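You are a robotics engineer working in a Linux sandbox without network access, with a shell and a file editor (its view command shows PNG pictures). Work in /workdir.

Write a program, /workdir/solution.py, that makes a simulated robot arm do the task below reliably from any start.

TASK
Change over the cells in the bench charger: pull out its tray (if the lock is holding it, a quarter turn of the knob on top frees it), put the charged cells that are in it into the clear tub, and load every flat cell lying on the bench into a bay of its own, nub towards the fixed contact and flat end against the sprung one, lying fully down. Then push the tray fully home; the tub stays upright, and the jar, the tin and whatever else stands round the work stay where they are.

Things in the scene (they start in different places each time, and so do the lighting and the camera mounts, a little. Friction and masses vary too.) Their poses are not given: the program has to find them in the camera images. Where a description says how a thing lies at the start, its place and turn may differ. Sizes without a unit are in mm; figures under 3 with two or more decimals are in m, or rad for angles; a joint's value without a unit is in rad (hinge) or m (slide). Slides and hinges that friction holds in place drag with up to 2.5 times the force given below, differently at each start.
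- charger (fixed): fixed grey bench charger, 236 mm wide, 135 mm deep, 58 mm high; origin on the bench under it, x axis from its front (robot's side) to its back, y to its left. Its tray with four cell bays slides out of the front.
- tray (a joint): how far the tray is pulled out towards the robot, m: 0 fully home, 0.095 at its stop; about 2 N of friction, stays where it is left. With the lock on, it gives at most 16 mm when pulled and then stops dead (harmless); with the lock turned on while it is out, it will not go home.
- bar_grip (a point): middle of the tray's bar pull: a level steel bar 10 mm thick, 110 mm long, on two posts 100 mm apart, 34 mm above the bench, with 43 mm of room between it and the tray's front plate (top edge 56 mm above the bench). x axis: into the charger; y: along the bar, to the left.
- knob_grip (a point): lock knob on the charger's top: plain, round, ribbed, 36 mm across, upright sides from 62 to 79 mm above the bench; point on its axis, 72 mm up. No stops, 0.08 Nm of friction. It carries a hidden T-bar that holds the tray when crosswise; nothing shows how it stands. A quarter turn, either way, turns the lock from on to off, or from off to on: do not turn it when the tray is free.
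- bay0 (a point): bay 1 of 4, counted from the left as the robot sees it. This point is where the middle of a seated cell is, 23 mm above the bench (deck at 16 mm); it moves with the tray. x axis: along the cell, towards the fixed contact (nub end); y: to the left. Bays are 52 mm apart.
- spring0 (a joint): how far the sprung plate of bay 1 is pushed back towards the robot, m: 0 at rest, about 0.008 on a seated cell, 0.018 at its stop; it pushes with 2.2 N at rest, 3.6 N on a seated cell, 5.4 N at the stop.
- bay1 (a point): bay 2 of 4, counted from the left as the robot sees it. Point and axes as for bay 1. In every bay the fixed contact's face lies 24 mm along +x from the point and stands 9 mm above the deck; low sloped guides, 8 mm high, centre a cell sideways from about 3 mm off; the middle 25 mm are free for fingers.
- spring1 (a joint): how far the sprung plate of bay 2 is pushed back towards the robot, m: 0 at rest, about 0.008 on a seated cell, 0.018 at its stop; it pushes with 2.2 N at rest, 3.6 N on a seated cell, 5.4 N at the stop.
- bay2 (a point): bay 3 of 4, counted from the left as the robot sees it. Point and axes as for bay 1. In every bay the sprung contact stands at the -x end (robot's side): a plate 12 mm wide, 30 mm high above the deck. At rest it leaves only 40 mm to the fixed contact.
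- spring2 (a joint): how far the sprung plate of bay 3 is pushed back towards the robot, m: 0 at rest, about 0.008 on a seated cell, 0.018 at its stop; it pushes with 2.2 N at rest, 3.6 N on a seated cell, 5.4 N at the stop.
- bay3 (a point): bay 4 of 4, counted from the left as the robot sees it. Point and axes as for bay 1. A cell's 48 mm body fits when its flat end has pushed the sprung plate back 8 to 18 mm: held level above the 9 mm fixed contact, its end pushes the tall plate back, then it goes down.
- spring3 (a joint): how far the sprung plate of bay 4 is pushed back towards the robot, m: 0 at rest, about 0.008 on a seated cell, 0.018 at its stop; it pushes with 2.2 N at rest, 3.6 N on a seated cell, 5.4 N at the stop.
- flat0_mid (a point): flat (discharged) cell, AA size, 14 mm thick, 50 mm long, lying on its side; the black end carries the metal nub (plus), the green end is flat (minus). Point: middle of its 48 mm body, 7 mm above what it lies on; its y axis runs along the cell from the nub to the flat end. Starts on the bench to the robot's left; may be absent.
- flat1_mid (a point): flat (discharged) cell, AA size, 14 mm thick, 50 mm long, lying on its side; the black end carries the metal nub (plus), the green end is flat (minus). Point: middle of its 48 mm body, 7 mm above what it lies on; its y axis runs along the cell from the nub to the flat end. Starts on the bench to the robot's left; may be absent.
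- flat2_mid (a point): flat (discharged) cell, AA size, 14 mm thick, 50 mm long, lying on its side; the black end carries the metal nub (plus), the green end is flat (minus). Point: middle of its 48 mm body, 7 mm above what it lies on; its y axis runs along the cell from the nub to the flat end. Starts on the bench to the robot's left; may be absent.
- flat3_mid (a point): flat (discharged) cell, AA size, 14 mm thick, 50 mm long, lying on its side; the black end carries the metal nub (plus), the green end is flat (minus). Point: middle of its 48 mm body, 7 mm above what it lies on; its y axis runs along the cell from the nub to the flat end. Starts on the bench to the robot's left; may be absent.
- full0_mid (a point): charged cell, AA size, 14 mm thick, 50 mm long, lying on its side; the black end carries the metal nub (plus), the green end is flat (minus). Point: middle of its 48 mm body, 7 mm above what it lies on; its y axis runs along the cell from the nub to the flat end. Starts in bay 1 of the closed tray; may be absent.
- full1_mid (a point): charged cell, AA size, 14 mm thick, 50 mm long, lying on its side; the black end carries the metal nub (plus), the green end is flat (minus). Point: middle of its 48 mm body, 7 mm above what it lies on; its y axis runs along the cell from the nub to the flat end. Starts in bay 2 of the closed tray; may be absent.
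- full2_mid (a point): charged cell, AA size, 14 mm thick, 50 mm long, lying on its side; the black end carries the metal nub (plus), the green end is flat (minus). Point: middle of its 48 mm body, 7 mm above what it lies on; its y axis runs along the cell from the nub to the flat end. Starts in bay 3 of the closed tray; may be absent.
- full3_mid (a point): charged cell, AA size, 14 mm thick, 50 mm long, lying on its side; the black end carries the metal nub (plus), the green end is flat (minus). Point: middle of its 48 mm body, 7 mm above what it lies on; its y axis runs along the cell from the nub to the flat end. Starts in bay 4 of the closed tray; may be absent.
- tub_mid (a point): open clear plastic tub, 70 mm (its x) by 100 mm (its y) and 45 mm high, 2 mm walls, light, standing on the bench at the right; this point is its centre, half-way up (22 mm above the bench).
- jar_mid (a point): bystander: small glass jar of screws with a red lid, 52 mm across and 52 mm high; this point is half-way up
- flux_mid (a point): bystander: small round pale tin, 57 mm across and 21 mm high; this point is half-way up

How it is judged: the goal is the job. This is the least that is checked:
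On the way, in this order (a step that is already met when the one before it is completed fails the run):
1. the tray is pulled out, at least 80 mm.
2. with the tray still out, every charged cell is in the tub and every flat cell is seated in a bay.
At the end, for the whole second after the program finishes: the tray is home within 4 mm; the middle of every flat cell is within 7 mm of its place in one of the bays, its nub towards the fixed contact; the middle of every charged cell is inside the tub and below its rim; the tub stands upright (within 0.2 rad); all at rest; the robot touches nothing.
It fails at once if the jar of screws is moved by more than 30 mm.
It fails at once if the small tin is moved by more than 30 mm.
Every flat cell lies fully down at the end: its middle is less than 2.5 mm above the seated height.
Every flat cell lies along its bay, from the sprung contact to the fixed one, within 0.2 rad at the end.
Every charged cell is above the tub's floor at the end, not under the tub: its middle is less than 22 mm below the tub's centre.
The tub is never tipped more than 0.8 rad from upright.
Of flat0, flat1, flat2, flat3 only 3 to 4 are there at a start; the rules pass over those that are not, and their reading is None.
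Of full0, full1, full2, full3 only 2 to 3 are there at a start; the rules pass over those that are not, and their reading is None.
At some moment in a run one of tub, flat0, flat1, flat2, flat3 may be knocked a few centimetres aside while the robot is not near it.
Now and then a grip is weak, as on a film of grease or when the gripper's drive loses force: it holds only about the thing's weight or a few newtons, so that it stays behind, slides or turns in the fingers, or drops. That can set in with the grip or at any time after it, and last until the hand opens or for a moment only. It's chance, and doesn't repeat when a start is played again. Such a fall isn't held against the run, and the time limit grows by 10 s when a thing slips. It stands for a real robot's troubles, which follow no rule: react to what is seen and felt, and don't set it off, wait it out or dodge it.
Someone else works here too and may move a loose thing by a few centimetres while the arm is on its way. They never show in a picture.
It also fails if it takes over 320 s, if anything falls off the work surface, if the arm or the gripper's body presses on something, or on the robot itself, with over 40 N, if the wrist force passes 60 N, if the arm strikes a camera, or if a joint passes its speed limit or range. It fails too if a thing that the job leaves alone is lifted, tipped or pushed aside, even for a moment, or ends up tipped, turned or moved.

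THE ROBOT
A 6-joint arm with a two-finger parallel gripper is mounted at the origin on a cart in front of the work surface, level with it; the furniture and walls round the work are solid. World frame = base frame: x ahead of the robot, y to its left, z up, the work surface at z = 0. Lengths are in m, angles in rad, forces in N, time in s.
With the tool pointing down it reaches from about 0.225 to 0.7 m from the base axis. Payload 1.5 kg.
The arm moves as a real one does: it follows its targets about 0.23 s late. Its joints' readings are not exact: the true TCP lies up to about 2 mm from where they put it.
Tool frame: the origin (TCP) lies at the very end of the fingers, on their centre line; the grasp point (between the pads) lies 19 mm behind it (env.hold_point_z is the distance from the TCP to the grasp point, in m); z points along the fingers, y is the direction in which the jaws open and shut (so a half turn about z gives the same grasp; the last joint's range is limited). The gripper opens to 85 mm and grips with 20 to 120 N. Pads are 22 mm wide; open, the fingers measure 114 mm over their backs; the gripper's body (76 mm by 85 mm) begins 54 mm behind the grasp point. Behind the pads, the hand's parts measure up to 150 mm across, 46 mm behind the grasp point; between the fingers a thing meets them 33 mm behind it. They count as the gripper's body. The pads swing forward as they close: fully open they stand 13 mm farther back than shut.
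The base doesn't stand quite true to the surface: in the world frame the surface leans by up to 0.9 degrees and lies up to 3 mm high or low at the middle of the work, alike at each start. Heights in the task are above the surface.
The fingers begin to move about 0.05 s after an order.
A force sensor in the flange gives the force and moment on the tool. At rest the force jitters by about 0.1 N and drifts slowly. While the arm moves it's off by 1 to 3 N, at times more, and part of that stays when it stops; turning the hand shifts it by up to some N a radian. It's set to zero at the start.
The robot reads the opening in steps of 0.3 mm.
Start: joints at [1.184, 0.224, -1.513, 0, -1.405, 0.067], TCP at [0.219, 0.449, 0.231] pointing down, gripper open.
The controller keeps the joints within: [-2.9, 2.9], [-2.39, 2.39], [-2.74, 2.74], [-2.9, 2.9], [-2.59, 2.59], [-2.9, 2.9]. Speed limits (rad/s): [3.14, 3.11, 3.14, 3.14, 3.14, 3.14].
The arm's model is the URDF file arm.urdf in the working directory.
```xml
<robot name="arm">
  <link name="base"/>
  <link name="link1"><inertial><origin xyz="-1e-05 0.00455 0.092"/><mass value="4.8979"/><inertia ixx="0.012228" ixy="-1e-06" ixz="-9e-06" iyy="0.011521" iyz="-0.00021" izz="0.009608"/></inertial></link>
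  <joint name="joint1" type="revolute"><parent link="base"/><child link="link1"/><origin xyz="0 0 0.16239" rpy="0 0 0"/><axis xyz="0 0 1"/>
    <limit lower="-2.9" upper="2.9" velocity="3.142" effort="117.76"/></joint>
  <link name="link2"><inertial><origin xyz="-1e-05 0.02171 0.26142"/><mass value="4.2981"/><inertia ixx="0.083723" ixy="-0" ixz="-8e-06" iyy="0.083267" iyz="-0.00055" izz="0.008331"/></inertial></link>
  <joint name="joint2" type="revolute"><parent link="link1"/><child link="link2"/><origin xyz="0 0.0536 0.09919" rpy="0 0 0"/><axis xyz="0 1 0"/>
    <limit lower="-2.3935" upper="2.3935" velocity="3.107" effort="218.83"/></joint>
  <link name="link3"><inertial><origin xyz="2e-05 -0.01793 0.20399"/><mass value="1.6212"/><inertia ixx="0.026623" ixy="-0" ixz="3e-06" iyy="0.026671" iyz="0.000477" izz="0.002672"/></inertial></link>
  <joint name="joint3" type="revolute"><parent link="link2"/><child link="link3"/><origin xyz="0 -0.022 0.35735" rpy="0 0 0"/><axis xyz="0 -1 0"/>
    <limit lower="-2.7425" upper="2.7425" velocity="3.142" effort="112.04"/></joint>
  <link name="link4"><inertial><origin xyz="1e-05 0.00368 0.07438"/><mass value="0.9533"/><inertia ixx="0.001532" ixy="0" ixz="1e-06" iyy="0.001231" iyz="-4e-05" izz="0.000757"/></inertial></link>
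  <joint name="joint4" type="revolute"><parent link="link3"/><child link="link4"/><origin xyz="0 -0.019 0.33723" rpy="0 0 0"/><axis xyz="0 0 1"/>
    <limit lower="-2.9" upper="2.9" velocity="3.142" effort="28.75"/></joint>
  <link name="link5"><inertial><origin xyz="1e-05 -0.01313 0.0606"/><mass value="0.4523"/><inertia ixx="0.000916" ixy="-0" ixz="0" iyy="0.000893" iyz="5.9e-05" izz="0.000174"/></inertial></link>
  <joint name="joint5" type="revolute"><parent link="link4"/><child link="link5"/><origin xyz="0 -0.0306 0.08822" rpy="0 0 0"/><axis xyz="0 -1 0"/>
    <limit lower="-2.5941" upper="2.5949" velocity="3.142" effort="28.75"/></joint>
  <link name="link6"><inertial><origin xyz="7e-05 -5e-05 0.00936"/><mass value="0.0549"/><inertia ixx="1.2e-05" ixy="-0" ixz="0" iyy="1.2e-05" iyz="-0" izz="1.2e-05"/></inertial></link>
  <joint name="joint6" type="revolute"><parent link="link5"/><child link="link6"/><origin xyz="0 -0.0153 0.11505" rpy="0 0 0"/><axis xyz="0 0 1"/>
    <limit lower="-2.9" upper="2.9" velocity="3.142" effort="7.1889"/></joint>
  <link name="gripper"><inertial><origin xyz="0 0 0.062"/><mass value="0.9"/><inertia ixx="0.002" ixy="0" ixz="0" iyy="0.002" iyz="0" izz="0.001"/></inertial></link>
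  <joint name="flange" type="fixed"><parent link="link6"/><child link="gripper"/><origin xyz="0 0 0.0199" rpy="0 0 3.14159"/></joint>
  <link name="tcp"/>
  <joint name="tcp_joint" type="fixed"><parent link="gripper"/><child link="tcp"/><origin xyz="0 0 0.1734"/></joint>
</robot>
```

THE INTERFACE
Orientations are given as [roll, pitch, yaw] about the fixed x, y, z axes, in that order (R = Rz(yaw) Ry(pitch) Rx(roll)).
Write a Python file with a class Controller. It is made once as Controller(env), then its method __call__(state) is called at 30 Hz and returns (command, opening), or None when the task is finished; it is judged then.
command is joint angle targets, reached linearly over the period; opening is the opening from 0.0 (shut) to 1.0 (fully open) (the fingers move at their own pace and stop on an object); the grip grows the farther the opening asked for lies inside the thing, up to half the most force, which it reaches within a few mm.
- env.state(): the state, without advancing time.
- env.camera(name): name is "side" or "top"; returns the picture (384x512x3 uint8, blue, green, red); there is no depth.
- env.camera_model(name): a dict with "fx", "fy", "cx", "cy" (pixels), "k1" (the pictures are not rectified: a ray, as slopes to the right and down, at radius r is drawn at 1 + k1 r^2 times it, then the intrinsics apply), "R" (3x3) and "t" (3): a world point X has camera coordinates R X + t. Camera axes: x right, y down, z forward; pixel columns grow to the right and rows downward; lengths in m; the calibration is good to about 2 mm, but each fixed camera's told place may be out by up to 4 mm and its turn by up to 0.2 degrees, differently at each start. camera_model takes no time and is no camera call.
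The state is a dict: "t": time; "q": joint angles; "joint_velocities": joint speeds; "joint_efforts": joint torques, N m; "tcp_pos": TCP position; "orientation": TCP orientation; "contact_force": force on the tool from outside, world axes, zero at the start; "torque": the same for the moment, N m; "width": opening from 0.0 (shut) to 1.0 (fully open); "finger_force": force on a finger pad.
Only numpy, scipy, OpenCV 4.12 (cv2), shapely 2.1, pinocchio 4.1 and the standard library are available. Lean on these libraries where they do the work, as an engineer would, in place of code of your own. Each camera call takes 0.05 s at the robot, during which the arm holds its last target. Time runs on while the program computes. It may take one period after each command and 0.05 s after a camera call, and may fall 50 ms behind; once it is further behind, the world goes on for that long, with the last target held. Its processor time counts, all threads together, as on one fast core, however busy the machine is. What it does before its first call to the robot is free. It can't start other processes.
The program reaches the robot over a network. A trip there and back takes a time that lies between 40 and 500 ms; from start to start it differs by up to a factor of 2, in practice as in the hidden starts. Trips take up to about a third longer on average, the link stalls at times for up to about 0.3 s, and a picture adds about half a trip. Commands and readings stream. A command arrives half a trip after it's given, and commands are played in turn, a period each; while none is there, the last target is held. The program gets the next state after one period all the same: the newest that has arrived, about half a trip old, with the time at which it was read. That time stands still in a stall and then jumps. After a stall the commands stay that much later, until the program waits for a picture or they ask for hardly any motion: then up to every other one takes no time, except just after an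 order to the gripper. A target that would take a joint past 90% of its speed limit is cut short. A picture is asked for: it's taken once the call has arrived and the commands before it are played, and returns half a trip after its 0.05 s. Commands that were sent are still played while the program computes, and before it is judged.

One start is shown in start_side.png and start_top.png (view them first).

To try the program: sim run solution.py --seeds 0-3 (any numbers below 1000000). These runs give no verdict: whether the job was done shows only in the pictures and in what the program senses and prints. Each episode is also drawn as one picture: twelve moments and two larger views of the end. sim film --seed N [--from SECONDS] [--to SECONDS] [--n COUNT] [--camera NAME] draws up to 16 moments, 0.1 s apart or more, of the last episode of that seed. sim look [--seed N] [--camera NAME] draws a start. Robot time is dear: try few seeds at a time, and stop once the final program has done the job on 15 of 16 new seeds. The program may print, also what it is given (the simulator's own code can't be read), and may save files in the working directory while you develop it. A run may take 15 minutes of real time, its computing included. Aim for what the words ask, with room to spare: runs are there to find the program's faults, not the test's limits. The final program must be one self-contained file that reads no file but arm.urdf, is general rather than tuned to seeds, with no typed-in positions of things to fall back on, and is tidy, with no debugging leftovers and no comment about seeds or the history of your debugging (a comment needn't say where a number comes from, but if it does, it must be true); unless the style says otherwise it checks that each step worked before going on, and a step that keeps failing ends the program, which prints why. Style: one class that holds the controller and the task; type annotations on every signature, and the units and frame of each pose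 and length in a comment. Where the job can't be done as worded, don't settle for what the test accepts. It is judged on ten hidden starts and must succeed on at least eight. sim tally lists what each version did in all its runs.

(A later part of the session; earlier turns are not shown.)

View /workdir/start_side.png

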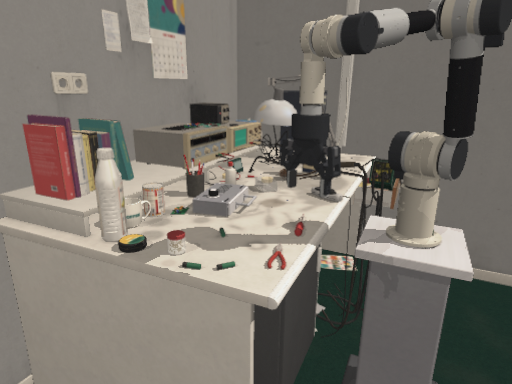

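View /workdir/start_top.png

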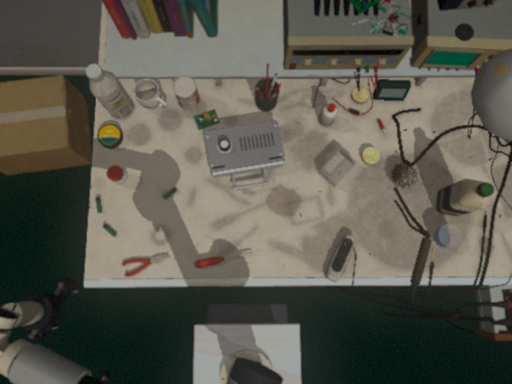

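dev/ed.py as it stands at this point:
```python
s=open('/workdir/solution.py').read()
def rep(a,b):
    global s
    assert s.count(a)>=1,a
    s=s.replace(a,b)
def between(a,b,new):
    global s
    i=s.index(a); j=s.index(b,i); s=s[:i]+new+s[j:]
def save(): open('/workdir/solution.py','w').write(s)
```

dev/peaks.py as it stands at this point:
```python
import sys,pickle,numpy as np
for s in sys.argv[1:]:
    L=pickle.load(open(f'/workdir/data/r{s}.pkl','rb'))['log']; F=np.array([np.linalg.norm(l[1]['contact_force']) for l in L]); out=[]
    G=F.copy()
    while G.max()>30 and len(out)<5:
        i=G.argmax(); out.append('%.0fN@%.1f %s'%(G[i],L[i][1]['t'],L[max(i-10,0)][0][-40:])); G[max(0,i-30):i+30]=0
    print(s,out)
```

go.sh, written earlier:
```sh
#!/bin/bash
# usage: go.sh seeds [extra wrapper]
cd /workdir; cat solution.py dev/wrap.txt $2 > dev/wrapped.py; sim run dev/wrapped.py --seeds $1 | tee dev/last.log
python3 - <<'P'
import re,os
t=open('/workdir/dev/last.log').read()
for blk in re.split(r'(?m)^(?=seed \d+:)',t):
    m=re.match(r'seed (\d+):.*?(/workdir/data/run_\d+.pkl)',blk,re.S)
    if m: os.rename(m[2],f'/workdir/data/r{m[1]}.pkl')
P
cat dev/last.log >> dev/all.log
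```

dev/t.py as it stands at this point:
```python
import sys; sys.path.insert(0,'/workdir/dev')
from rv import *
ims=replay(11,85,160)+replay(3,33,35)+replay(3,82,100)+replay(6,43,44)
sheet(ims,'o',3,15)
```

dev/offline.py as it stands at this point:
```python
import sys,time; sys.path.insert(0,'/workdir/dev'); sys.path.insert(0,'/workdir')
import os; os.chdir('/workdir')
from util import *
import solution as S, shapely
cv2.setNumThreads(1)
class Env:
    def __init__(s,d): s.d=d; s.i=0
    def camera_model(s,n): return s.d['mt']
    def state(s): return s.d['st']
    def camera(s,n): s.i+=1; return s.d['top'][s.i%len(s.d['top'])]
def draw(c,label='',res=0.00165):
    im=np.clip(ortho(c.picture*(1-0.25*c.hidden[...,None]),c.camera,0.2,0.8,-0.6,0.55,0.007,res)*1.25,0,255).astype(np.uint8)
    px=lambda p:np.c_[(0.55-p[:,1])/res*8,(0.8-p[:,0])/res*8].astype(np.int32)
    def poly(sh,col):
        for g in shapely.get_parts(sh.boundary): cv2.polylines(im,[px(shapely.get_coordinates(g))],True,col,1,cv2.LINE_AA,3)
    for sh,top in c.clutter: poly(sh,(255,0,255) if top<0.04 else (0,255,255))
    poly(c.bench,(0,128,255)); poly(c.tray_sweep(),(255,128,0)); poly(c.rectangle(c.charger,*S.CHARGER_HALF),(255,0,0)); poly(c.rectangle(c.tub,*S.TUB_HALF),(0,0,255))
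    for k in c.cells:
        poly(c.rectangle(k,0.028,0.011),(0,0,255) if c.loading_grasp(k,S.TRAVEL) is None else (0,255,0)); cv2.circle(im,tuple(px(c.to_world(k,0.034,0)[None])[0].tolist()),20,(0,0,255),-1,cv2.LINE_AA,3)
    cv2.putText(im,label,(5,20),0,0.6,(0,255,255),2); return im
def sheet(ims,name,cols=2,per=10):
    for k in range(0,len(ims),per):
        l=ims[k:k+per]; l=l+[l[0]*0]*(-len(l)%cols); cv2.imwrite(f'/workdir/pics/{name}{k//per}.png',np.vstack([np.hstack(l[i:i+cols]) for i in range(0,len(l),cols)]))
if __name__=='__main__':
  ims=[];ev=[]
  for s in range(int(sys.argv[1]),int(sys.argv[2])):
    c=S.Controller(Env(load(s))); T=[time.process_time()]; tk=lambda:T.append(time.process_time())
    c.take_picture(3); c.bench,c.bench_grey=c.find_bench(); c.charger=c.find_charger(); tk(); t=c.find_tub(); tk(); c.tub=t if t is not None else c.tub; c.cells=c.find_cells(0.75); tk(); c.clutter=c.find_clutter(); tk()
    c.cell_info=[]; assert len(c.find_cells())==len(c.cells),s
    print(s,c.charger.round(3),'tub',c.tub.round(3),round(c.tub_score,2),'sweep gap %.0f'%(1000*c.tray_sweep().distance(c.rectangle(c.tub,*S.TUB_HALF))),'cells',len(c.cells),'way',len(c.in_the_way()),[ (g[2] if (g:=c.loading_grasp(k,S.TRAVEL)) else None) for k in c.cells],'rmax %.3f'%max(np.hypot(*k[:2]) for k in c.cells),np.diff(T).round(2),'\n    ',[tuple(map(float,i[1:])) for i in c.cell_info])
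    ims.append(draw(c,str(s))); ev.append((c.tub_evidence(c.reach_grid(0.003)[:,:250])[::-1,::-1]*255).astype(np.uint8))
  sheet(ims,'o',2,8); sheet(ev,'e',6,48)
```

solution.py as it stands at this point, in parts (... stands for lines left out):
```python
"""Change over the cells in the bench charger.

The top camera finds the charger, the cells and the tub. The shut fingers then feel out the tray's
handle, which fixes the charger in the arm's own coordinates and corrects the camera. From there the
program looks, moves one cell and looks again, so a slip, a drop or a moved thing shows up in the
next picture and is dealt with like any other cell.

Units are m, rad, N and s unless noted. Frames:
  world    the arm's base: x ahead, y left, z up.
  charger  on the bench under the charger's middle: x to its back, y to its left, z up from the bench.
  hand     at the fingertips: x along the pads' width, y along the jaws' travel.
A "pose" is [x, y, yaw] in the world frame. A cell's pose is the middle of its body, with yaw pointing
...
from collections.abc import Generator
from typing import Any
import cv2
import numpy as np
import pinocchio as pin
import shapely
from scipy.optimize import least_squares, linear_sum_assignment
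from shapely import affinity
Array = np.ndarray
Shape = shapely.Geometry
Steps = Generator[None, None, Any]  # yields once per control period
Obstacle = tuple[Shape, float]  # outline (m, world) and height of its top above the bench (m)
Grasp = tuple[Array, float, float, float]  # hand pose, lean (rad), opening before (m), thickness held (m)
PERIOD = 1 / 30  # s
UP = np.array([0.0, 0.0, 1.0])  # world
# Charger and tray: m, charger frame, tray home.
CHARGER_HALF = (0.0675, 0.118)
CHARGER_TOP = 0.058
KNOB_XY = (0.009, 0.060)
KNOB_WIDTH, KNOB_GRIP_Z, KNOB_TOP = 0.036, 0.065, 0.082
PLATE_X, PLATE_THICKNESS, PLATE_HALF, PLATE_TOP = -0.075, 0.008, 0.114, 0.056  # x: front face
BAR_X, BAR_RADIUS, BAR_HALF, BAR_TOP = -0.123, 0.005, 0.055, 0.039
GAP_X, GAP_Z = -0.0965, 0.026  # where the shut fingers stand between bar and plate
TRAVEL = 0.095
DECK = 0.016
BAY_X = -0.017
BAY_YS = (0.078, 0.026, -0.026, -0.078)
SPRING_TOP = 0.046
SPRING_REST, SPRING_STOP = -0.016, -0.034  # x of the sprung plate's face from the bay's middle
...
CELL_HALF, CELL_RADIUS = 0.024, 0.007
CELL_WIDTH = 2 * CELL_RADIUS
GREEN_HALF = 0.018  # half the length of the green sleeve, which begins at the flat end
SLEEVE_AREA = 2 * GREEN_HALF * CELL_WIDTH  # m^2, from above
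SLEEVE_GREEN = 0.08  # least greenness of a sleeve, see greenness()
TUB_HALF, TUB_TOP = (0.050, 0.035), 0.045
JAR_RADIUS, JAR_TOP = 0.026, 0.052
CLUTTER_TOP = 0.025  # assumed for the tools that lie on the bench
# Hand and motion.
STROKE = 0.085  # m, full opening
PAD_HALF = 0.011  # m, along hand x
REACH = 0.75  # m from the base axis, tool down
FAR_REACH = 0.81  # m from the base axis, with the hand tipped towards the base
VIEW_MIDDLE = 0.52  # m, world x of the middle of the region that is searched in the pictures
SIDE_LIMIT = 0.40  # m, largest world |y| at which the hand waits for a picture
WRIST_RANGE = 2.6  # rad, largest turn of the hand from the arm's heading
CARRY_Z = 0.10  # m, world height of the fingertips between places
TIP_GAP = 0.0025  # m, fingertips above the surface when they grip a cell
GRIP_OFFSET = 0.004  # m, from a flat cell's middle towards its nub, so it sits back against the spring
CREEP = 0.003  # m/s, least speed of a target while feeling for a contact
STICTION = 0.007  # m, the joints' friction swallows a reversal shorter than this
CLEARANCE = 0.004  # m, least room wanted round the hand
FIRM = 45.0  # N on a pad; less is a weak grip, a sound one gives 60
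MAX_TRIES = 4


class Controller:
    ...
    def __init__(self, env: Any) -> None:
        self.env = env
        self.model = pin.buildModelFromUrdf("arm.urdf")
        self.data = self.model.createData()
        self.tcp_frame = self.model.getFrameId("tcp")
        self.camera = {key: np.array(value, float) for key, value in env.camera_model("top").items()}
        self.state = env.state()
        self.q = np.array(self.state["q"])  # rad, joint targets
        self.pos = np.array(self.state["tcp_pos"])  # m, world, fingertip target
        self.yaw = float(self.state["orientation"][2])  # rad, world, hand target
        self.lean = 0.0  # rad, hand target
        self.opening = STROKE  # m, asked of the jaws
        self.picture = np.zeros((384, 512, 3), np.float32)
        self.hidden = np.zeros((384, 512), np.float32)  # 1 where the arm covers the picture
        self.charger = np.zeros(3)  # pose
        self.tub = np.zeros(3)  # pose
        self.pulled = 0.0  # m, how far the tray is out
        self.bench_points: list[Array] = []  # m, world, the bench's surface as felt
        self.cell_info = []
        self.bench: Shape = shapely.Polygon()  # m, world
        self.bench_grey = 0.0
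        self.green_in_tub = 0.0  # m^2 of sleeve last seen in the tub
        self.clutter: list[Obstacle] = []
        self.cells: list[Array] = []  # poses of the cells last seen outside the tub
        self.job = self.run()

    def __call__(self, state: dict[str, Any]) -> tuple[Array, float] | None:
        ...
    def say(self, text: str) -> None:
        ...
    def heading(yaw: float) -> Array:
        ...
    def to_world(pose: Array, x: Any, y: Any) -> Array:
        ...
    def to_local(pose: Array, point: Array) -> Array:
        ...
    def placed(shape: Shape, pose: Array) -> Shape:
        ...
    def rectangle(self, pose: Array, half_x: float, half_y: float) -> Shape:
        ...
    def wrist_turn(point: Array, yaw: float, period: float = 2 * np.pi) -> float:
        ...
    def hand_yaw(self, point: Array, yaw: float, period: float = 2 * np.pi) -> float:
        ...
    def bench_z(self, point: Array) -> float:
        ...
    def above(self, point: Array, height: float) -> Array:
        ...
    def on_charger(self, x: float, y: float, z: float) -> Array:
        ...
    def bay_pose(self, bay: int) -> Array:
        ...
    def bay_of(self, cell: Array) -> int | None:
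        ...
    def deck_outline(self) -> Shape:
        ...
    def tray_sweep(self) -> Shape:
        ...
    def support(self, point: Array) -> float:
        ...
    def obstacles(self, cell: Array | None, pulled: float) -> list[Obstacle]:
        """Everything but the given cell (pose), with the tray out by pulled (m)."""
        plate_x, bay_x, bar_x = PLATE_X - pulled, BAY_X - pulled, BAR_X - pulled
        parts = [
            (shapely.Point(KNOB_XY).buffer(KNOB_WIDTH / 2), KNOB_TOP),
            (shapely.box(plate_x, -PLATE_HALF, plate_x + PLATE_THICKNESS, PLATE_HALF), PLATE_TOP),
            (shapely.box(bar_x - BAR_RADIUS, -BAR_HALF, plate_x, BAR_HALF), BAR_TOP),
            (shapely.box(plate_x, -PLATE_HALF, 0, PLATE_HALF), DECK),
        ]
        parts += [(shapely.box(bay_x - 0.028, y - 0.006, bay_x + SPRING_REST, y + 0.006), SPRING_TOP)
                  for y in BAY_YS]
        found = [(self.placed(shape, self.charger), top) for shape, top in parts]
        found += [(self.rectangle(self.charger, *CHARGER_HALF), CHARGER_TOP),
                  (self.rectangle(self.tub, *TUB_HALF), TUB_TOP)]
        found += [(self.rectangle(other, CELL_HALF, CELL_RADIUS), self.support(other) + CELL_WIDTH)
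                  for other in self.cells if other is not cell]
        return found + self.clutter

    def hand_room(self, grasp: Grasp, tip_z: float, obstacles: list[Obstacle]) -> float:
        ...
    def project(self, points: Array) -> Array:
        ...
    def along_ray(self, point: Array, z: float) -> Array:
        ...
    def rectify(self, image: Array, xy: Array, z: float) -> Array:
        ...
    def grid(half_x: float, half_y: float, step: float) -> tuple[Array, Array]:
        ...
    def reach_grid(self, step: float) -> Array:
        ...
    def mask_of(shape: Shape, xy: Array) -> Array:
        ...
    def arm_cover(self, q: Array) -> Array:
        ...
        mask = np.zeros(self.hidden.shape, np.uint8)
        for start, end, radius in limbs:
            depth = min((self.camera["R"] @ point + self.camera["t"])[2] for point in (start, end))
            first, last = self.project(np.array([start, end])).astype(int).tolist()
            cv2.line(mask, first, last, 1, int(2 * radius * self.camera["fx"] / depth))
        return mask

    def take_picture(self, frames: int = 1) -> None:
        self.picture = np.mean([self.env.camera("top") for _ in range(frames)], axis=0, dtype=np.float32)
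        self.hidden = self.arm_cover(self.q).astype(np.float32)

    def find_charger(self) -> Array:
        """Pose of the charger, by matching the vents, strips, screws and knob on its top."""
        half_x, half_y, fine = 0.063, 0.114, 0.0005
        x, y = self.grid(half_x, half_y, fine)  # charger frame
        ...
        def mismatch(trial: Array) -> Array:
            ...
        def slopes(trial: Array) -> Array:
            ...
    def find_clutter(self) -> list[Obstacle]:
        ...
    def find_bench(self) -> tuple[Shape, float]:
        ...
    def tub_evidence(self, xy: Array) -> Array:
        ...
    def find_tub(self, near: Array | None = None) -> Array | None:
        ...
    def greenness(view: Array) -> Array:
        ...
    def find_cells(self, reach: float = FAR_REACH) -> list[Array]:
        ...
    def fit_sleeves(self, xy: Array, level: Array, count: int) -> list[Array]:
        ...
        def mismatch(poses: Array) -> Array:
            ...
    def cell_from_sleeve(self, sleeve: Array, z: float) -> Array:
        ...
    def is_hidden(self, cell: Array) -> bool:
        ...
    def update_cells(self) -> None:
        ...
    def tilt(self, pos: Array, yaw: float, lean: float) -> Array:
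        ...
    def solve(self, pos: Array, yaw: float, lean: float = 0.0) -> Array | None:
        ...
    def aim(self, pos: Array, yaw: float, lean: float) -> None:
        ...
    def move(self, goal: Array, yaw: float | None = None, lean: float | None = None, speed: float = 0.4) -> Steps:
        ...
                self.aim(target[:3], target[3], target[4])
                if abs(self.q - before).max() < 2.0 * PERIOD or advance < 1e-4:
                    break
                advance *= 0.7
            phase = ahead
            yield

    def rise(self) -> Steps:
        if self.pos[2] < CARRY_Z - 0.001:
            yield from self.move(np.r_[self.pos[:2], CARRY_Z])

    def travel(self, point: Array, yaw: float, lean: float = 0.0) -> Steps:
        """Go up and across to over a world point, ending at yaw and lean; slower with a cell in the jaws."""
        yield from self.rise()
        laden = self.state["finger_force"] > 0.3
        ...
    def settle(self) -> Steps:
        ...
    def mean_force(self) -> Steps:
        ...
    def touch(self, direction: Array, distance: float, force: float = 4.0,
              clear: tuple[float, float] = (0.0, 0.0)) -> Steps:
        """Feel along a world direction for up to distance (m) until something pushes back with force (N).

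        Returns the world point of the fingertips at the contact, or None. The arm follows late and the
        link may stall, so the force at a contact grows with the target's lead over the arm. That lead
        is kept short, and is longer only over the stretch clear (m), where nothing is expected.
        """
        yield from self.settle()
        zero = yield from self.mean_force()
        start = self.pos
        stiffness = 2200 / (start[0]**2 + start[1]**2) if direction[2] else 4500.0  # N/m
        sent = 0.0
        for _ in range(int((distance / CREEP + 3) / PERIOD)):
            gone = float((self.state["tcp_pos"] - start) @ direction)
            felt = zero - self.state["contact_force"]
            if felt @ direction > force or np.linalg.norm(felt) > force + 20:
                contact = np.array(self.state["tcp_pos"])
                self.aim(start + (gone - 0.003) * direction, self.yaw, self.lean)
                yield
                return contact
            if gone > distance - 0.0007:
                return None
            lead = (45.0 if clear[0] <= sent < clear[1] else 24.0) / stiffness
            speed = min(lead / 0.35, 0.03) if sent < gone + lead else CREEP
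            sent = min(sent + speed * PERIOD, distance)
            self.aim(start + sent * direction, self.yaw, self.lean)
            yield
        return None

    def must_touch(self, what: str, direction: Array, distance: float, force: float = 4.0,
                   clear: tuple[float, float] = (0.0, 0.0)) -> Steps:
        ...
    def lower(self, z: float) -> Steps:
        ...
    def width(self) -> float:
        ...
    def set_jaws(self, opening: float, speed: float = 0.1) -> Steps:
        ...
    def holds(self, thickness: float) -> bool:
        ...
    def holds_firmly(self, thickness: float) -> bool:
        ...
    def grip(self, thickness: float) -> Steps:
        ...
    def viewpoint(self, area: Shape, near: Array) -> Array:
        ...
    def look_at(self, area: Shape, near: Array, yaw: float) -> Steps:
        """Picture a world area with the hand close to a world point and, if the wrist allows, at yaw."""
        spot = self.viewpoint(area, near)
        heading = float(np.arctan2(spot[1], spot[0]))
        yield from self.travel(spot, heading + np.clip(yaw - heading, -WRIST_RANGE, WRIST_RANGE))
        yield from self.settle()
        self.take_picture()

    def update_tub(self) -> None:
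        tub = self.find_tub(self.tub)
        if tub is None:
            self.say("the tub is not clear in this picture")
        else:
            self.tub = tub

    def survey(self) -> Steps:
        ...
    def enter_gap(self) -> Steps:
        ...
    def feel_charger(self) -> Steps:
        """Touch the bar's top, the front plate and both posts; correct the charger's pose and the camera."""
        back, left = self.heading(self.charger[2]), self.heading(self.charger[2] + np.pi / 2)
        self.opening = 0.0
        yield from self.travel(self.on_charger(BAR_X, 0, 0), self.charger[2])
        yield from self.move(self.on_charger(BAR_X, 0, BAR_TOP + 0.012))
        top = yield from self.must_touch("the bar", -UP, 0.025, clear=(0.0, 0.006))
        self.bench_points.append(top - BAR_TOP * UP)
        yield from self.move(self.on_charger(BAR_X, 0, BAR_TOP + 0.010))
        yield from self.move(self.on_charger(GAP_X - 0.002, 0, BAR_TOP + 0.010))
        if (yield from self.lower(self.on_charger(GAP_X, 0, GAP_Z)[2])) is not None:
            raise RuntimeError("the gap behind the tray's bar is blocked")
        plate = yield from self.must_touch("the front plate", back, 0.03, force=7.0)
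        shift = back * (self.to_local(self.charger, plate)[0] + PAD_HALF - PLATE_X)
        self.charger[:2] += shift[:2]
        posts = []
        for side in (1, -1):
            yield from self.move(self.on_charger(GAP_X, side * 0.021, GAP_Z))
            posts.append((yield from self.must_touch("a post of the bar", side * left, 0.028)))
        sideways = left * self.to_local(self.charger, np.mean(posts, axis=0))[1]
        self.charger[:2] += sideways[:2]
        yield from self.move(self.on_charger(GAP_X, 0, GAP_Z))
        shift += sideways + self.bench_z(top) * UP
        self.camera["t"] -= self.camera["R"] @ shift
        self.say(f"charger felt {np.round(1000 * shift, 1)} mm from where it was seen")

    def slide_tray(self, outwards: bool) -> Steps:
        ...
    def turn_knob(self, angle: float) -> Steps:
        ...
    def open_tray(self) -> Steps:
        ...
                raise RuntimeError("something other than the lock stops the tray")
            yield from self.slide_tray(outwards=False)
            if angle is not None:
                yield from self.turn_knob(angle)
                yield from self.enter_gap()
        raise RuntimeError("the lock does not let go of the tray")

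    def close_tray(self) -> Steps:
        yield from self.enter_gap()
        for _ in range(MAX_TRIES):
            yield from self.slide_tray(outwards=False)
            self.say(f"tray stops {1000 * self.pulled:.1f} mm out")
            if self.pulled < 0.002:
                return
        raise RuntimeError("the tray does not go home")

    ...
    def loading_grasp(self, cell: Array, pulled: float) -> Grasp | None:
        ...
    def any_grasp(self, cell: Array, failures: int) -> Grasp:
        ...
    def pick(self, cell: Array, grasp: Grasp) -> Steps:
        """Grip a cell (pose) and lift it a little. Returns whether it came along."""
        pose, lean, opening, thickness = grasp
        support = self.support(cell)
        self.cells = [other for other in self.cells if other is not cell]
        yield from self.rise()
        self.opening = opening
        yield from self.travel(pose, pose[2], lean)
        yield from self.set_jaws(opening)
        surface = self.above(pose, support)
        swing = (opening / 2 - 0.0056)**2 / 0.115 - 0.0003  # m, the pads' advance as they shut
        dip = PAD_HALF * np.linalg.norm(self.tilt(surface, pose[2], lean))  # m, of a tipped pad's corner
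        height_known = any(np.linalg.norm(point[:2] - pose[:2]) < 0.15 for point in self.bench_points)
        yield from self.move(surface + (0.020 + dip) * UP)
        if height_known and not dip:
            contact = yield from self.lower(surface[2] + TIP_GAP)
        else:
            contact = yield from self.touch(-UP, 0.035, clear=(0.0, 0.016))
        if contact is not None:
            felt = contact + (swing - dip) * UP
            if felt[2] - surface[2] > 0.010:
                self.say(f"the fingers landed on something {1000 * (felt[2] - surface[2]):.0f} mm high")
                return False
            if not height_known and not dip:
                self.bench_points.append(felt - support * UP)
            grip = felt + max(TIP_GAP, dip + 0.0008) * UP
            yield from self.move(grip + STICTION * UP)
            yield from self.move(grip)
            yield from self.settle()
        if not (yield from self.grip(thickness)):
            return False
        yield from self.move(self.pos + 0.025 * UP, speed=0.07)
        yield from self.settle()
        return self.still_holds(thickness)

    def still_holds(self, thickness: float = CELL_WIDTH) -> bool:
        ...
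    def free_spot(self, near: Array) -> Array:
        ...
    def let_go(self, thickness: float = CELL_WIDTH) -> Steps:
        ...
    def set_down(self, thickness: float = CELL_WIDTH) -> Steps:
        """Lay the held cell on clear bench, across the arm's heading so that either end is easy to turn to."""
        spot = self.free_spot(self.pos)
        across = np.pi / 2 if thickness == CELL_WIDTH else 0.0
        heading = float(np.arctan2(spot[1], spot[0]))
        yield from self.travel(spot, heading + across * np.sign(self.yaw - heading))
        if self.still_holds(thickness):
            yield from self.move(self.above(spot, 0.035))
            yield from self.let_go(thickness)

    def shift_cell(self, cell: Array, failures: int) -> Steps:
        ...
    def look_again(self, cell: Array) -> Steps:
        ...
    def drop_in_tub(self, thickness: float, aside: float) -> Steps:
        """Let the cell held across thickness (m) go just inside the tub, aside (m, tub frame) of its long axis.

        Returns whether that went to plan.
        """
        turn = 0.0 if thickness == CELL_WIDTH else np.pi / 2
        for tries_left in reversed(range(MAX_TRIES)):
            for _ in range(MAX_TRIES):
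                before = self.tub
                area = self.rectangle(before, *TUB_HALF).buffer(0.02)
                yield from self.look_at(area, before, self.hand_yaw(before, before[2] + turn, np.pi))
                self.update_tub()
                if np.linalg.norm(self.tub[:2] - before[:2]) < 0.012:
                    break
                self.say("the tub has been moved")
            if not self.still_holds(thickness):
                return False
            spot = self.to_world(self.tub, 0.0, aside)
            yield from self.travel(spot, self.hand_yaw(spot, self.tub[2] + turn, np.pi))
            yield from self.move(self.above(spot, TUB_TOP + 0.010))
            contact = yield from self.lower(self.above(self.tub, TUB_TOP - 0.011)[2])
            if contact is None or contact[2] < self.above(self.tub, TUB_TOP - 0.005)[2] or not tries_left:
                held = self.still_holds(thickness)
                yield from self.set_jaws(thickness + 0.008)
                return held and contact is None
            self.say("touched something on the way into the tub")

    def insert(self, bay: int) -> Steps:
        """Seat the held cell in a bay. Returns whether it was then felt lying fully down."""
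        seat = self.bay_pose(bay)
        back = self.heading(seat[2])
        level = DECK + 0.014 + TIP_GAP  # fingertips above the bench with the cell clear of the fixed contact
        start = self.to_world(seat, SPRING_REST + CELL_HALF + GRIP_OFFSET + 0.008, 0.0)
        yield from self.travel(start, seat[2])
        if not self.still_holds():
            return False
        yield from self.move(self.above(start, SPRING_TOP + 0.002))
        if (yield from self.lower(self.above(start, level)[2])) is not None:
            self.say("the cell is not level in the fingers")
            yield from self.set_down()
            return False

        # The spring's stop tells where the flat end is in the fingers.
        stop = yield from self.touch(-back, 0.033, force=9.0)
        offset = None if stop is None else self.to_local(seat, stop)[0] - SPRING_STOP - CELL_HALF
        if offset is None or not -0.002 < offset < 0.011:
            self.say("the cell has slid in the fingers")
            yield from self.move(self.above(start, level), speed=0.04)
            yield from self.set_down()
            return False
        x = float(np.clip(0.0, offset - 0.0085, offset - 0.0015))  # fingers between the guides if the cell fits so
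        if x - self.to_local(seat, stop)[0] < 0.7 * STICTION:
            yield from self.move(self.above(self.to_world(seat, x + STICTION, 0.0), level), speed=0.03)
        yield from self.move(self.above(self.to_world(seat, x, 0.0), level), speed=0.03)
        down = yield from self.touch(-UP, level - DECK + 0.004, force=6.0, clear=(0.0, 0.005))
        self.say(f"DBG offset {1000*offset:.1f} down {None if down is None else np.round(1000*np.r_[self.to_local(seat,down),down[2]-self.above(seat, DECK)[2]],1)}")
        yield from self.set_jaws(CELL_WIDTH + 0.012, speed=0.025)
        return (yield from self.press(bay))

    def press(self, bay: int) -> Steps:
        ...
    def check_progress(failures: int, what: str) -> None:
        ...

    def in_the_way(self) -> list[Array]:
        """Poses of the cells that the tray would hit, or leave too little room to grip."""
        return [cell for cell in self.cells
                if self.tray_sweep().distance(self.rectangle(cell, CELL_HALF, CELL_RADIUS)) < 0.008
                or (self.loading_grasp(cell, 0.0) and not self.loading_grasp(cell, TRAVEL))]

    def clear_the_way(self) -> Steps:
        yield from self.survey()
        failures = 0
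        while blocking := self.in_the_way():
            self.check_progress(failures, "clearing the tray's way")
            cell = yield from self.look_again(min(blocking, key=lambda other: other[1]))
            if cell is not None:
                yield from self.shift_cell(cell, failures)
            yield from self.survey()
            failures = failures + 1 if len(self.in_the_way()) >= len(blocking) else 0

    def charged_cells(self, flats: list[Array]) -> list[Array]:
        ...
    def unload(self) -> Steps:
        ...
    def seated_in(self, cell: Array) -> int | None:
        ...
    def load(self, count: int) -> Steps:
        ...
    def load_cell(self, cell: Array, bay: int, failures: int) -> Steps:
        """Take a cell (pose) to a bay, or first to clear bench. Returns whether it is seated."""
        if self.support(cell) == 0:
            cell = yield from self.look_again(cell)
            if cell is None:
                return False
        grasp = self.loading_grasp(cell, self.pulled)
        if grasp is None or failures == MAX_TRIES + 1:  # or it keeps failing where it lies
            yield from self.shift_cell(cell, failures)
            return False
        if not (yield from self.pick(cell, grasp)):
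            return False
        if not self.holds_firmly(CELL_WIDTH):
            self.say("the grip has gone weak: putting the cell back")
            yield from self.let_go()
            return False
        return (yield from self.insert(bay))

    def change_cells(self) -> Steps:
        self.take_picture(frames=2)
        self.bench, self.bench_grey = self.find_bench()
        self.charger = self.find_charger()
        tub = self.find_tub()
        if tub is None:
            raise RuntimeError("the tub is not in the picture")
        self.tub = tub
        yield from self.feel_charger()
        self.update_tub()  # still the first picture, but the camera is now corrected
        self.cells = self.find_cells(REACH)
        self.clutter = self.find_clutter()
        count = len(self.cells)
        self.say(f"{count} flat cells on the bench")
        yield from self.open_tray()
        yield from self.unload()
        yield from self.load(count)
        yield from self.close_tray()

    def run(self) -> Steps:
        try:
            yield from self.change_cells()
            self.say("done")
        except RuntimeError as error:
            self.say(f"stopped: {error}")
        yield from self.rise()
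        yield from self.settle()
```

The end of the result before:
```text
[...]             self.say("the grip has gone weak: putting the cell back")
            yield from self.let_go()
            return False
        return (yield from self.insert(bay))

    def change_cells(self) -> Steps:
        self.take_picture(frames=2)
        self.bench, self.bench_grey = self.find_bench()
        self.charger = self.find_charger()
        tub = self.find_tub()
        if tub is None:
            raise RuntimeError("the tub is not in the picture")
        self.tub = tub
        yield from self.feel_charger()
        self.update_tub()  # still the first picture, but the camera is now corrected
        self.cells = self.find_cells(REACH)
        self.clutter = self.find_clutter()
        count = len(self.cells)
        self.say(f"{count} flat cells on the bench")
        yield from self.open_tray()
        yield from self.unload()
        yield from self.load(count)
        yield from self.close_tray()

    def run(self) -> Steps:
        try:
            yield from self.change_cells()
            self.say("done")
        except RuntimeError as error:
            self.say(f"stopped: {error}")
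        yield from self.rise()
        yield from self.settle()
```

```bash
cd /workdir; python3 - <<'E'
import sys,re; sys.path.insert(0,'/workdir/dev')
import ed
from ed import *
ed.s=''.join(l for l in ed.s.splitlines(True) if not re.search(r'cell_info|tub_score|DBG',l))
rep("down = yield from self.touch(-UP, level","yield from self.touch(-UP, level")
rep("WRIST_RANGE = 2.6","WRIST_RANGE = 2.3")
rep("# m, the joints' friction swallows a reversal shorter than this","# m, a reversal this long overcomes the joints' friction")
rep("GAP_X, GAP_Z =","POST_Y = 0.050\nGAP_X, GAP_Z =")
rep('''            (shapely.box(bar_x - BAR_RADIUS, -BAR_HALF, plate_x, BAR_HALF), BAR_TOP),
''','''            (shapely.LineString([(plate_x, -POST_Y), (bar_x, -POST_Y), (bar_x, POST_Y), (plate_x, POST_Y)])
             .buffer(BAR_RADIUS, join_style="mitre"), BAR_TOP),
''')
rep('''            if felt @ direction > force or np.linalg.norm(felt) > force + 20:''','''            doubt = 0.0 if self.state["finger_force"] > 0.2 else 5.0  # N more when the pads feel nothing
            if felt @ direction > force + doubt or np.linalg.norm(felt) > force + 20:''')
rep('''        sideways = left *''','''        if not 0.060 < np.linalg.norm(posts[0] - posts[1]) < 0.076:  # their gap less the shut fingers
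            raise RuntimeError("the bar's posts are not as far apart as they should be")
        sideways = left *''')
rep('''        if not self.still_holds():
            return False
        yield from self.move(self.above(start, SPRING_TOP + 0.002))
        if (yield from self.lower(self.above(start, level)[2])) is not None:
            self.say("the cell is not level in the fingers")
            yield from self.set_down()
            return False
''','''        if not self.still_holds():
            return False
        yield from self.move(self.above(start, SPRING_TOP + 0.002))
        if (yield from self.lower(self.above(start, level)[2])) is not None or not self.holds_firmly(CELL_WIDTH):
            self.say("the cell is not firm and level in the fingers")
            yield from self.set_down()
            return False
''')
rep('''        spot = self.free_spot(self.pos)
''','''        if not self.still_holds(thickness):
            return
        spot = self.free_spot(self.pos)
''')
rep('''            grip = felt + max(TIP_GAP, dip + 0.0008) * UP
            yield from self.move(grip + STICTION * UP)
            yield from self.move(grip)''','''            tips = felt + max(TIP_GAP, dip + 0.0008) * UP
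            yield from self.move(tips + STICTION * UP)
            yield from self.move(tips)''')
rep('''From there the
program looks, moves one cell and looks again, so a slip, a drop or a moved thing shows up in the
next picture and is dealt with like any other cell.''','''The program
looks again just before each grasp on the bench and each drop into the tub, and surveys the whole
bench after any mishap, so a cell that has slipped, dropped or been moved is picked up where it lies.''')
rep('''        """Take a cell (pose) to a bay, or first to clear bench. Returns whether it is seated."""''','''        """Take a cell (pose) to a bay, or to clear bench if it lies awkwardly. Returns whether it is seated."""''')
rep("  # or it keeps failing where it lies","  # after many failures a fresh place may help")
rep('''    def change_cells(self) -> Steps:
''','''    def change_cells(self) -> Steps:
        """The whole job; a step that cannot be done raises RuntimeError."""
''')
rep('''    def run(self) -> Steps:
''','''    def run(self) -> Steps:
        """Do the job, say how it ended and leave the hand clear of everything."""
''')
rep('''    def clear_the_way(self) -> Steps:
''','''    def clear_the_way(self) -> Steps:
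        """Move the cells that are in the tray's way to clear bench."""
''')
rep('''    def close_tray(self) -> Steps:
''','''    def close_tray(self) -> Steps:
        """Push the tray in until it stops where it was first felt."""
''')
rep('''    def rise(self) -> Steps:
''','''    def rise(self) -> Steps:
        """Go straight up to the carrying height."""
''')
rep('''    def update_tub(self) -> None:
''','''    def update_tub(self) -> None:
        """Take the tub's pose from the last picture, if it shows there."""
''')
rep('''    def take_picture(self, frames: int = 1) -> None:
''','''    def take_picture(self, frames: int = 1) -> None:
        """Average some frames of the top camera and note what the arm hides in them."""
''')
rep("        self.bench_grey = 0.0\n","        self.bench_grey = 0.0  # 0 to 255\n")
save()
s=open('/workdir/dev/faults.txt').read()
s=s.replace("c=min(s.cells,key=lambda k:k[1])","c=min([k for k in s.cells if s.loading_grasp(k,s.pulled)],key=lambda k:k[1])")
s=s.replace("6:[('drop_in_tub',lambda: hi() and loc()[1]<-0.14),","6:[").replace("11:[('insert',lambda: loc()[1]<0 and s.state['tcp_pos'][2]<0.07),","11:[('drop_in_tub/travel',lambda: hi() and np.linalg.norm(s.state['tcp_pos'][:2]-s.tub[:2])<0.075),")
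open('/workdir/dev/faults.txt','w').write(s)
for f in ('offline','rv'):
    s=open(f'/workdir/dev/{f}.py').read().replace("round(c.tub_score,2),","")
    open(f'/workdir/dev/{f}.py','w').write(s)
E
sed -n 290,400p solution.py; time dev/go.sh 0,6,11 dev/faults.txt; python3 dev/peaks.py 0 6 11
```

```text
        for start, end, radius in limbs:
            depth = min((self.camera["R"] @ point + self.camera["t"])[2] for point in (start, end))
            first, last = self.project(np.array([start, end])).astype(int).tolist()
            cv2.line(mask, first, last, 1, int(2 * radius * self.camera["fx"] / depth))
        return mask

    def take_picture(self, frames: int = 1) -> None:
        """Average some frames of the top camera and note what the arm hides in them."""
        self.picture = np.mean([self.env.camera("top") for _ in range(frames)], axis=0, dtype=np.float32)
        self.hidden = self.arm_cover(self.q).astype(np.float32)

    def find_charger(self) -> Array:
        """Pose of the charger, by matching the vents, strips, screws and knob on its top."""
        half_x, half_y, fine = 0.063, 0.114, 0.0005
        x, y = self.grid(half_x, half_y, fine)  # charger frame
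        marks = np.zeros(x.shape, np.float32)
        for vent in range(9):
            marks[(abs(x - 0.006) < 0.0225) & (abs(y - 0.0085 + 0.0125 * vent) < 0.0018)] = -0.8
        marks[(abs(x + 0.0544) < 0.0025) & (abs(abs(y) - 0.090) < 0.020)] = -0.8
        for screw_x in (0.0486, -0.046):
            marks[np.hypot(x - screw_x, abs(y) - 0.109) < 0.0033] = 0.6
        from_knob = np.hypot(x - KNOB_XY[0] - 0.004, y - KNOB_XY[1])  # its cap is seen shifted by parallax
        marks[from_knob < 0.019] = -0.7
        marks[from_knob < 0.0125] = 0.5
        marks = cv2.GaussianBlur(marks, (0, 0), 4)
        grey = self.picture.mean(axis=2)

        best, pose = 0.0, np.zeros(3)
        wide_x, wide_y = self.grid(0.33, 0.42, 6 * fine)
        for yaw in np.arange(-1.0, 1.0, 0.05):
            xy = self.to_world(np.array([VIEW_MIDDLE, 0.0, yaw]), wide_x, wide_y)
            scores = cv2.matchTemplate(self.rectify(grey, xy, CHARGER_TOP), marks[::6, ::6], cv2.TM_CCOEFF_NORMED)
            _, score, _, (column, row) = cv2.minMaxLoc(scores)
            if score > best:
                best, pose = score, np.r_[xy[row + x.shape[0] // 12, column + x.shape[1] // 12], yaw]
        if best < 0.5:
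            raise RuntimeError("the charger is not in the picture")

        flat = from_knob[::3, ::3] > 0.033
        wanted = marks[::3, ::3][flat]

        def mismatch(trial: Array) -> Array:
            seen = self.rectify(grey, self.to_world(trial, x[::3, ::3], y[::3, ::3]), CHARGER_TOP)[flat]
            return (seen - seen.mean()) / seen.std() - (wanted - wanted.mean()) / wanted.std()

        def slopes(trial: Array) -> Array:
            steps = (0.0005, 0.0005, 0.005)
            return np.array([(mismatch(trial + d) - mismatch(trial - d)) / (2 * d.sum()) for d in np.diag(steps)]).T

        return least_squares(mismatch, pose, slopes, x_scale=[0.001, 0.001, 0.01], max_nfev=20).x

    def find_clutter(self) -> list[Obstacle]:
        """What is neither bench nor cell: strongly coloured or dark patches, the jar among them."""
        step = 0.003
        xy = self.reach_grid(step)
        view = self.rectify(self.picture, xy, CELL_RADIUS) + 1
        bench = np.median(view.reshape(-1, 3), axis=0)
        tint = np.log(view / bench)
        mask = (np.ptp(tint, axis=2) > 0.3) | (tint.mean(axis=2) < -0.9)
        known = shapely.union_all([self.rectangle(cell, CELL_HALF, CELL_RADIUS).buffer(0.008) for cell in self.cells]
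                                  + [self.rectangle(self.charger, *CHARGER_HALF).buffer(0.02), self.tray_sweep()])
        mask &= shapely.contains_xy(self.bench.buffer(-0.004) - known, xy[..., 0], xy[..., 1])
        count, labels = cv2.connectedComponents(mask.astype(np.uint8))
        red = tint[..., 2] - tint[..., 1] > 0.5
        found = []
        for label in range(1, count):
            patch = labels == label
            lid = xy[patch & red]
            if len(lid) * step**2 > 2 * JAR_RADIUS**2 and np.ptp(lid, axis=0).max() < 2.6 * JAR_RADIUS:
                middle = self.along_ray(np.r_[lid.mean(axis=0), CELL_RADIUS], JAR_TOP)
                found.append((shapely.Point(middle[:2]).buffer(JAR_RADIUS + 0.002), JAR_TOP + 0.003))
            elif patch.sum() >= 6:
                contours, _ = cv2.findContours(patch.astype(np.uint8), cv2.RETR_LIST, cv2.CHAIN_APPROX_SIMPLE)
                rims = [xy[c[:, 0, 1], c[:, 0, 0]] for c in contours if len(c) >= 3]
                outline = shapely.Polygon()
                for rim in rims:
                    outline ^= shapely.Polygon(rim).buffer(step / 2)
                if not outline.is_empty:
                    found.append((outline, CLUTTER_TOP))
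        return found

    def find_bench(self) -> tuple[Shape, float]:
        """World outline and grey level of the bench within reach: the hull of the largest bright patch."""
        xy = self.reach_grid(0.005)
        grey = self.rectify(self.picture, xy, 0.0).mean(axis=2)
        bright = (grey > 0.6 * np.median(grey)).astype(np.uint8)
        bright = cv2.erode(cv2.dilate(bright, np.ones((3, 3), np.uint8)), np.ones((5, 5), np.uint8))  # spans cables
        _, labels, stats, _ = cv2.connectedComponentsWithStats(bright)
        bench = labels == 1 + np.argmax(stats[1:, cv2.CC_STAT_AREA])
        return shapely.Polygon(cv2.convexHull(xy[bench].astype(np.float32))[:, 0]), float(np.median(grey[bench]))

    def tub_evidence(self, xy: Array) -> Array:
        """How much each point of a world grid (m) looks like the tub, from 0 to 1.

        The tub is a little bluer than the bench, in light and shadow alike.
        """
        z = self.bench_z(self.charger)
        view = cv2.GaussianBlur(self.rectify(self.picture, xy, z), (0, 0), 0.7) + 1
        blue, green, red = cv2.split(view)
        tray = shapely.box(PLATE_X - self.pulled, -PLATE_HALF, 0, PLATE_HALF)
        known = (self.rectangle(self.charger, *CHARGER_HALF) | self.placed(tray, self.charger)).buffer(0.012)
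        usable = shapely.contains_xy(self.bench - known, xy[..., 0], xy[..., 1])
        usable &= self.rectify(self.hidden, xy, z) < 0.5
        brightest = np.percentile(red[usable], 93)
        dim = red < 0.87 * brightest  # over-exposed bench looks blue too, but the tub is never that bright
        blueness = np.log(blue / red)
        blueness -= np.median(blueness[usable & dim & (red > 0.5 * brightest)])
        evidence = np.clip((blueness - 0.008) / 0.022, 0, 1) * (dim & (red > 0.3 * brightest) & (blueness < 0.15))
        cells = cv2.dilate((self.greenness(view) > SLEEVE_GREEN).astype(np.uint8), np.ones((3, 3), np.uint8)) > 0
        evidence[cells] = 0.8
        return np.where(usable, evidence, 0.2).astype(np.float32)
seed 0: ran (130.99 s, 0.58 s of it while the program computed)
  peaks (forces smoothed over 0.04 s; joint_speed as a share of its limit): {'wrist_N': 22.64, 'joint_speed': 0.54}; upsets: ['flat0 knocked at 51.1 s']
  printed:
      13.6 s  charger felt [-4.8  1.  -1.9] mm from where it was seen
      13.6 s  4 flat cells on the bench
      19.9 s  tray stops 95.2 mm out
    wall [(array([0.555, 0.016, 6.115]), array([-0.1113, -0.0252]), (array([ 0.55384675,  0.01547166, -0.17706275]), 0.0, 0.03, 0.014)), (array([0.573, 0.118, 6.095]), array([-0.1115,  0.0786]), (array([ 0.57216521,  0.11784565, -0.17706275]), 0.0, 0.03, 0.014)), (array([0.669, 0.151, 6.106]), array([-0.0227,  0.1282]), (array([0.6705165 , 0.15932386, 1.39325066]), 0.26, 0.062, 0.049))]
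      45.1 s  moving a cell to clear bench
    wall [(array([0.573, 0.118, 6.095]), array([-0.1114,  0.0786]), (array([ 0.57216521,  0.11784565, -0.17706275]), 0.0, 0.03, 0.014)), (array([0.669, 0.152, 6.109]), array([-0.0227,  0.1282]), (array([0.67047146, 0.15942829, 1.39675713]), 0.26, 0.062, 0.049))]
      59.7 s  moving a cell to clear bench
    wall [(array([0.669, 0.152, 6.106]), array([-0.0227,  0.1282]), (array([0.67049367, 0.15938695, 1.39324984]), 0.26, 0.062, 0.049))]
      73.3 s  moving a cell to clear bench
      81.4 s  the jaws stopped at 43.9 mm
    far [(array([0.67 , 0.151, 6.099]), array([-0.0216,  0.1282]), (array([0.67166193, 0.15916369, 1.38643042]), 0.26, 0.062, 0.049)), (array([0.724, 0.298, 1.181]), array([0.0056, 0.2821]), (array([0.7240565 , 0.29795967, 1.18077736]), 0.0, 0.032, 0.014))]
     101.6 s  moving a cell to clear bench
     108.3 s  the jaws stopped at 43.9 mm
    far [(array([0.671, 0.152, 6.096]), array([-0.0209,  0.1286]), (array([0.67236072, 0.15939846, 1.38351891]), 0.26, 0.062, 0.049)), (array([0.724, 0.298, 1.179]), array([0.0056, 0.282 ]), (array([0.72401433, 0.29790894, 1.17887129]), 0.0, 0.024, 0.014))]
     111.4 s  moving a cell to clear bench
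     118.3 s  the jaws stopped at 43.9 mm
    far [(array([0.671, 0.152, 6.107]), array([-0.0204,  0.1287]), (array([0.67280509, 0.15948719, 1.39463195]), 0.26, 0.062, 0.049)), (array([0.724, 0.298, 1.178]), array([0.0056, 0.2819]), (array([0.72708587, 0.30524936, 1.17754177]), 0.0, 0.026, 0.014))]
     121.5 s  moving a cell to clear bench
     128.0 s  the jaws stopped at 43.9 mm
     128.3 s  stopped: TEST over
    /workdir/data/run_1799221089282.pkl wall 399 cam 19
seed 6: ran (119.26 s, 0.79 s of it while the program computed)
  peaks (forces smoothed over 0.04 s; joint_speed as a share of its limit): {'wrist_N': 27.59, 'joint_speed': 0.53}; upsets: ['tub knocked at 23.4 s']
  printed:
      14.6 s  charger felt [-3.4  2.5 -1.8] mm from where it was seen
      14.6 s  4 flat cells on the bench
      21.8 s  tray stops 95.2 mm out
      24.2 s  2 of 2 charged cells to go
      51.3 s  2 charged cells taken out, 2.1 sleeves show in the tub
      51.3 s  0 of 4 flat cells seated
      63.7 s  INJECT drop load/load/load_cell/insert/travel/move
      65.0 s  the cell slipped out of the fingers
      66.8 s  0 of 4 flat cells seated
      75.3 s  the grip has gone weak: putting the cell back
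      80.5 s  0 of 4 flat cells seated
      87.1 s  INJECT drop load/load/load_cell/insert/travel/rise/move
      89.7 s  the cell slipped out of the fingers
      91.7 s  0 of 4 flat cells seated
     115.2 s  the cell in bay 4 stands +0.6 mm from the seated height
     117.6 s  stopped: TEST over
    /workdir/data/run_1799221090523.pkl wall 401 cam 33
seed 11: ran (111.17 s, 0.56 s of it while the program computed)
  peaks (forces smoothed over 0.04 s; joint_speed as a share of its limit): {'wrist_N': 21.26, 'joint_speed': 0.56}; upsets: ['flat1 knocked at 24.8 s']
  printed:
      14.9 s  charger felt [ 4.1  1.6 -1.7] mm from where it was seen
      14.9 s  3 flat cells on the bench
      20.8 s  tray stops 95.2 mm out
      23.1 s  2 of 2 charged cells to go
      32.1 s  INJECT drop unload/unload/drop_in_tub/travel/move
      35.1 s  the cell slipped out of the fingers
      37.5 s  1 of 2 charged cells to go
      52.3 s  2 charged cells taken out, 2.3 sleeves show in the tub
      52.3 s  0 of 3 flat cells seated
      65.3 s  INJECT drop load/load/load_cell/insert/travel/move
      68.1 s  the cell is not firm and level in the fingers
      68.1 s  the cell slipped out of the fingers
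      70.4 s  0 of 3 flat cells seated
      70.4 s  moving a cell to clear bench
      85.2 s  0 of 3 flat cells seated
     107.2 s  the cell in bay 4 stands +0.7 mm from the seated height
     109.6 s  stopped: TEST over
    /workdir/data/run_1799221068953.pkl wall 379 cam 24
seed 0 drawn, picture: /workdir/pics/film_32_0.png
seed 6 drawn, picture: /workdir/pics/film_32_6.png
seed 11 drawn, picture: /workdir/pics/film_32_11.png
3 run
0 ['31N@19.9 open_tray/slide_tray/must_touch/touch']
6 ['34N@77.7 load/load/load_cell/let_go/touch']
11 []

real	7m10.893s
user	0m0.166s
sys	0m0.082s
```

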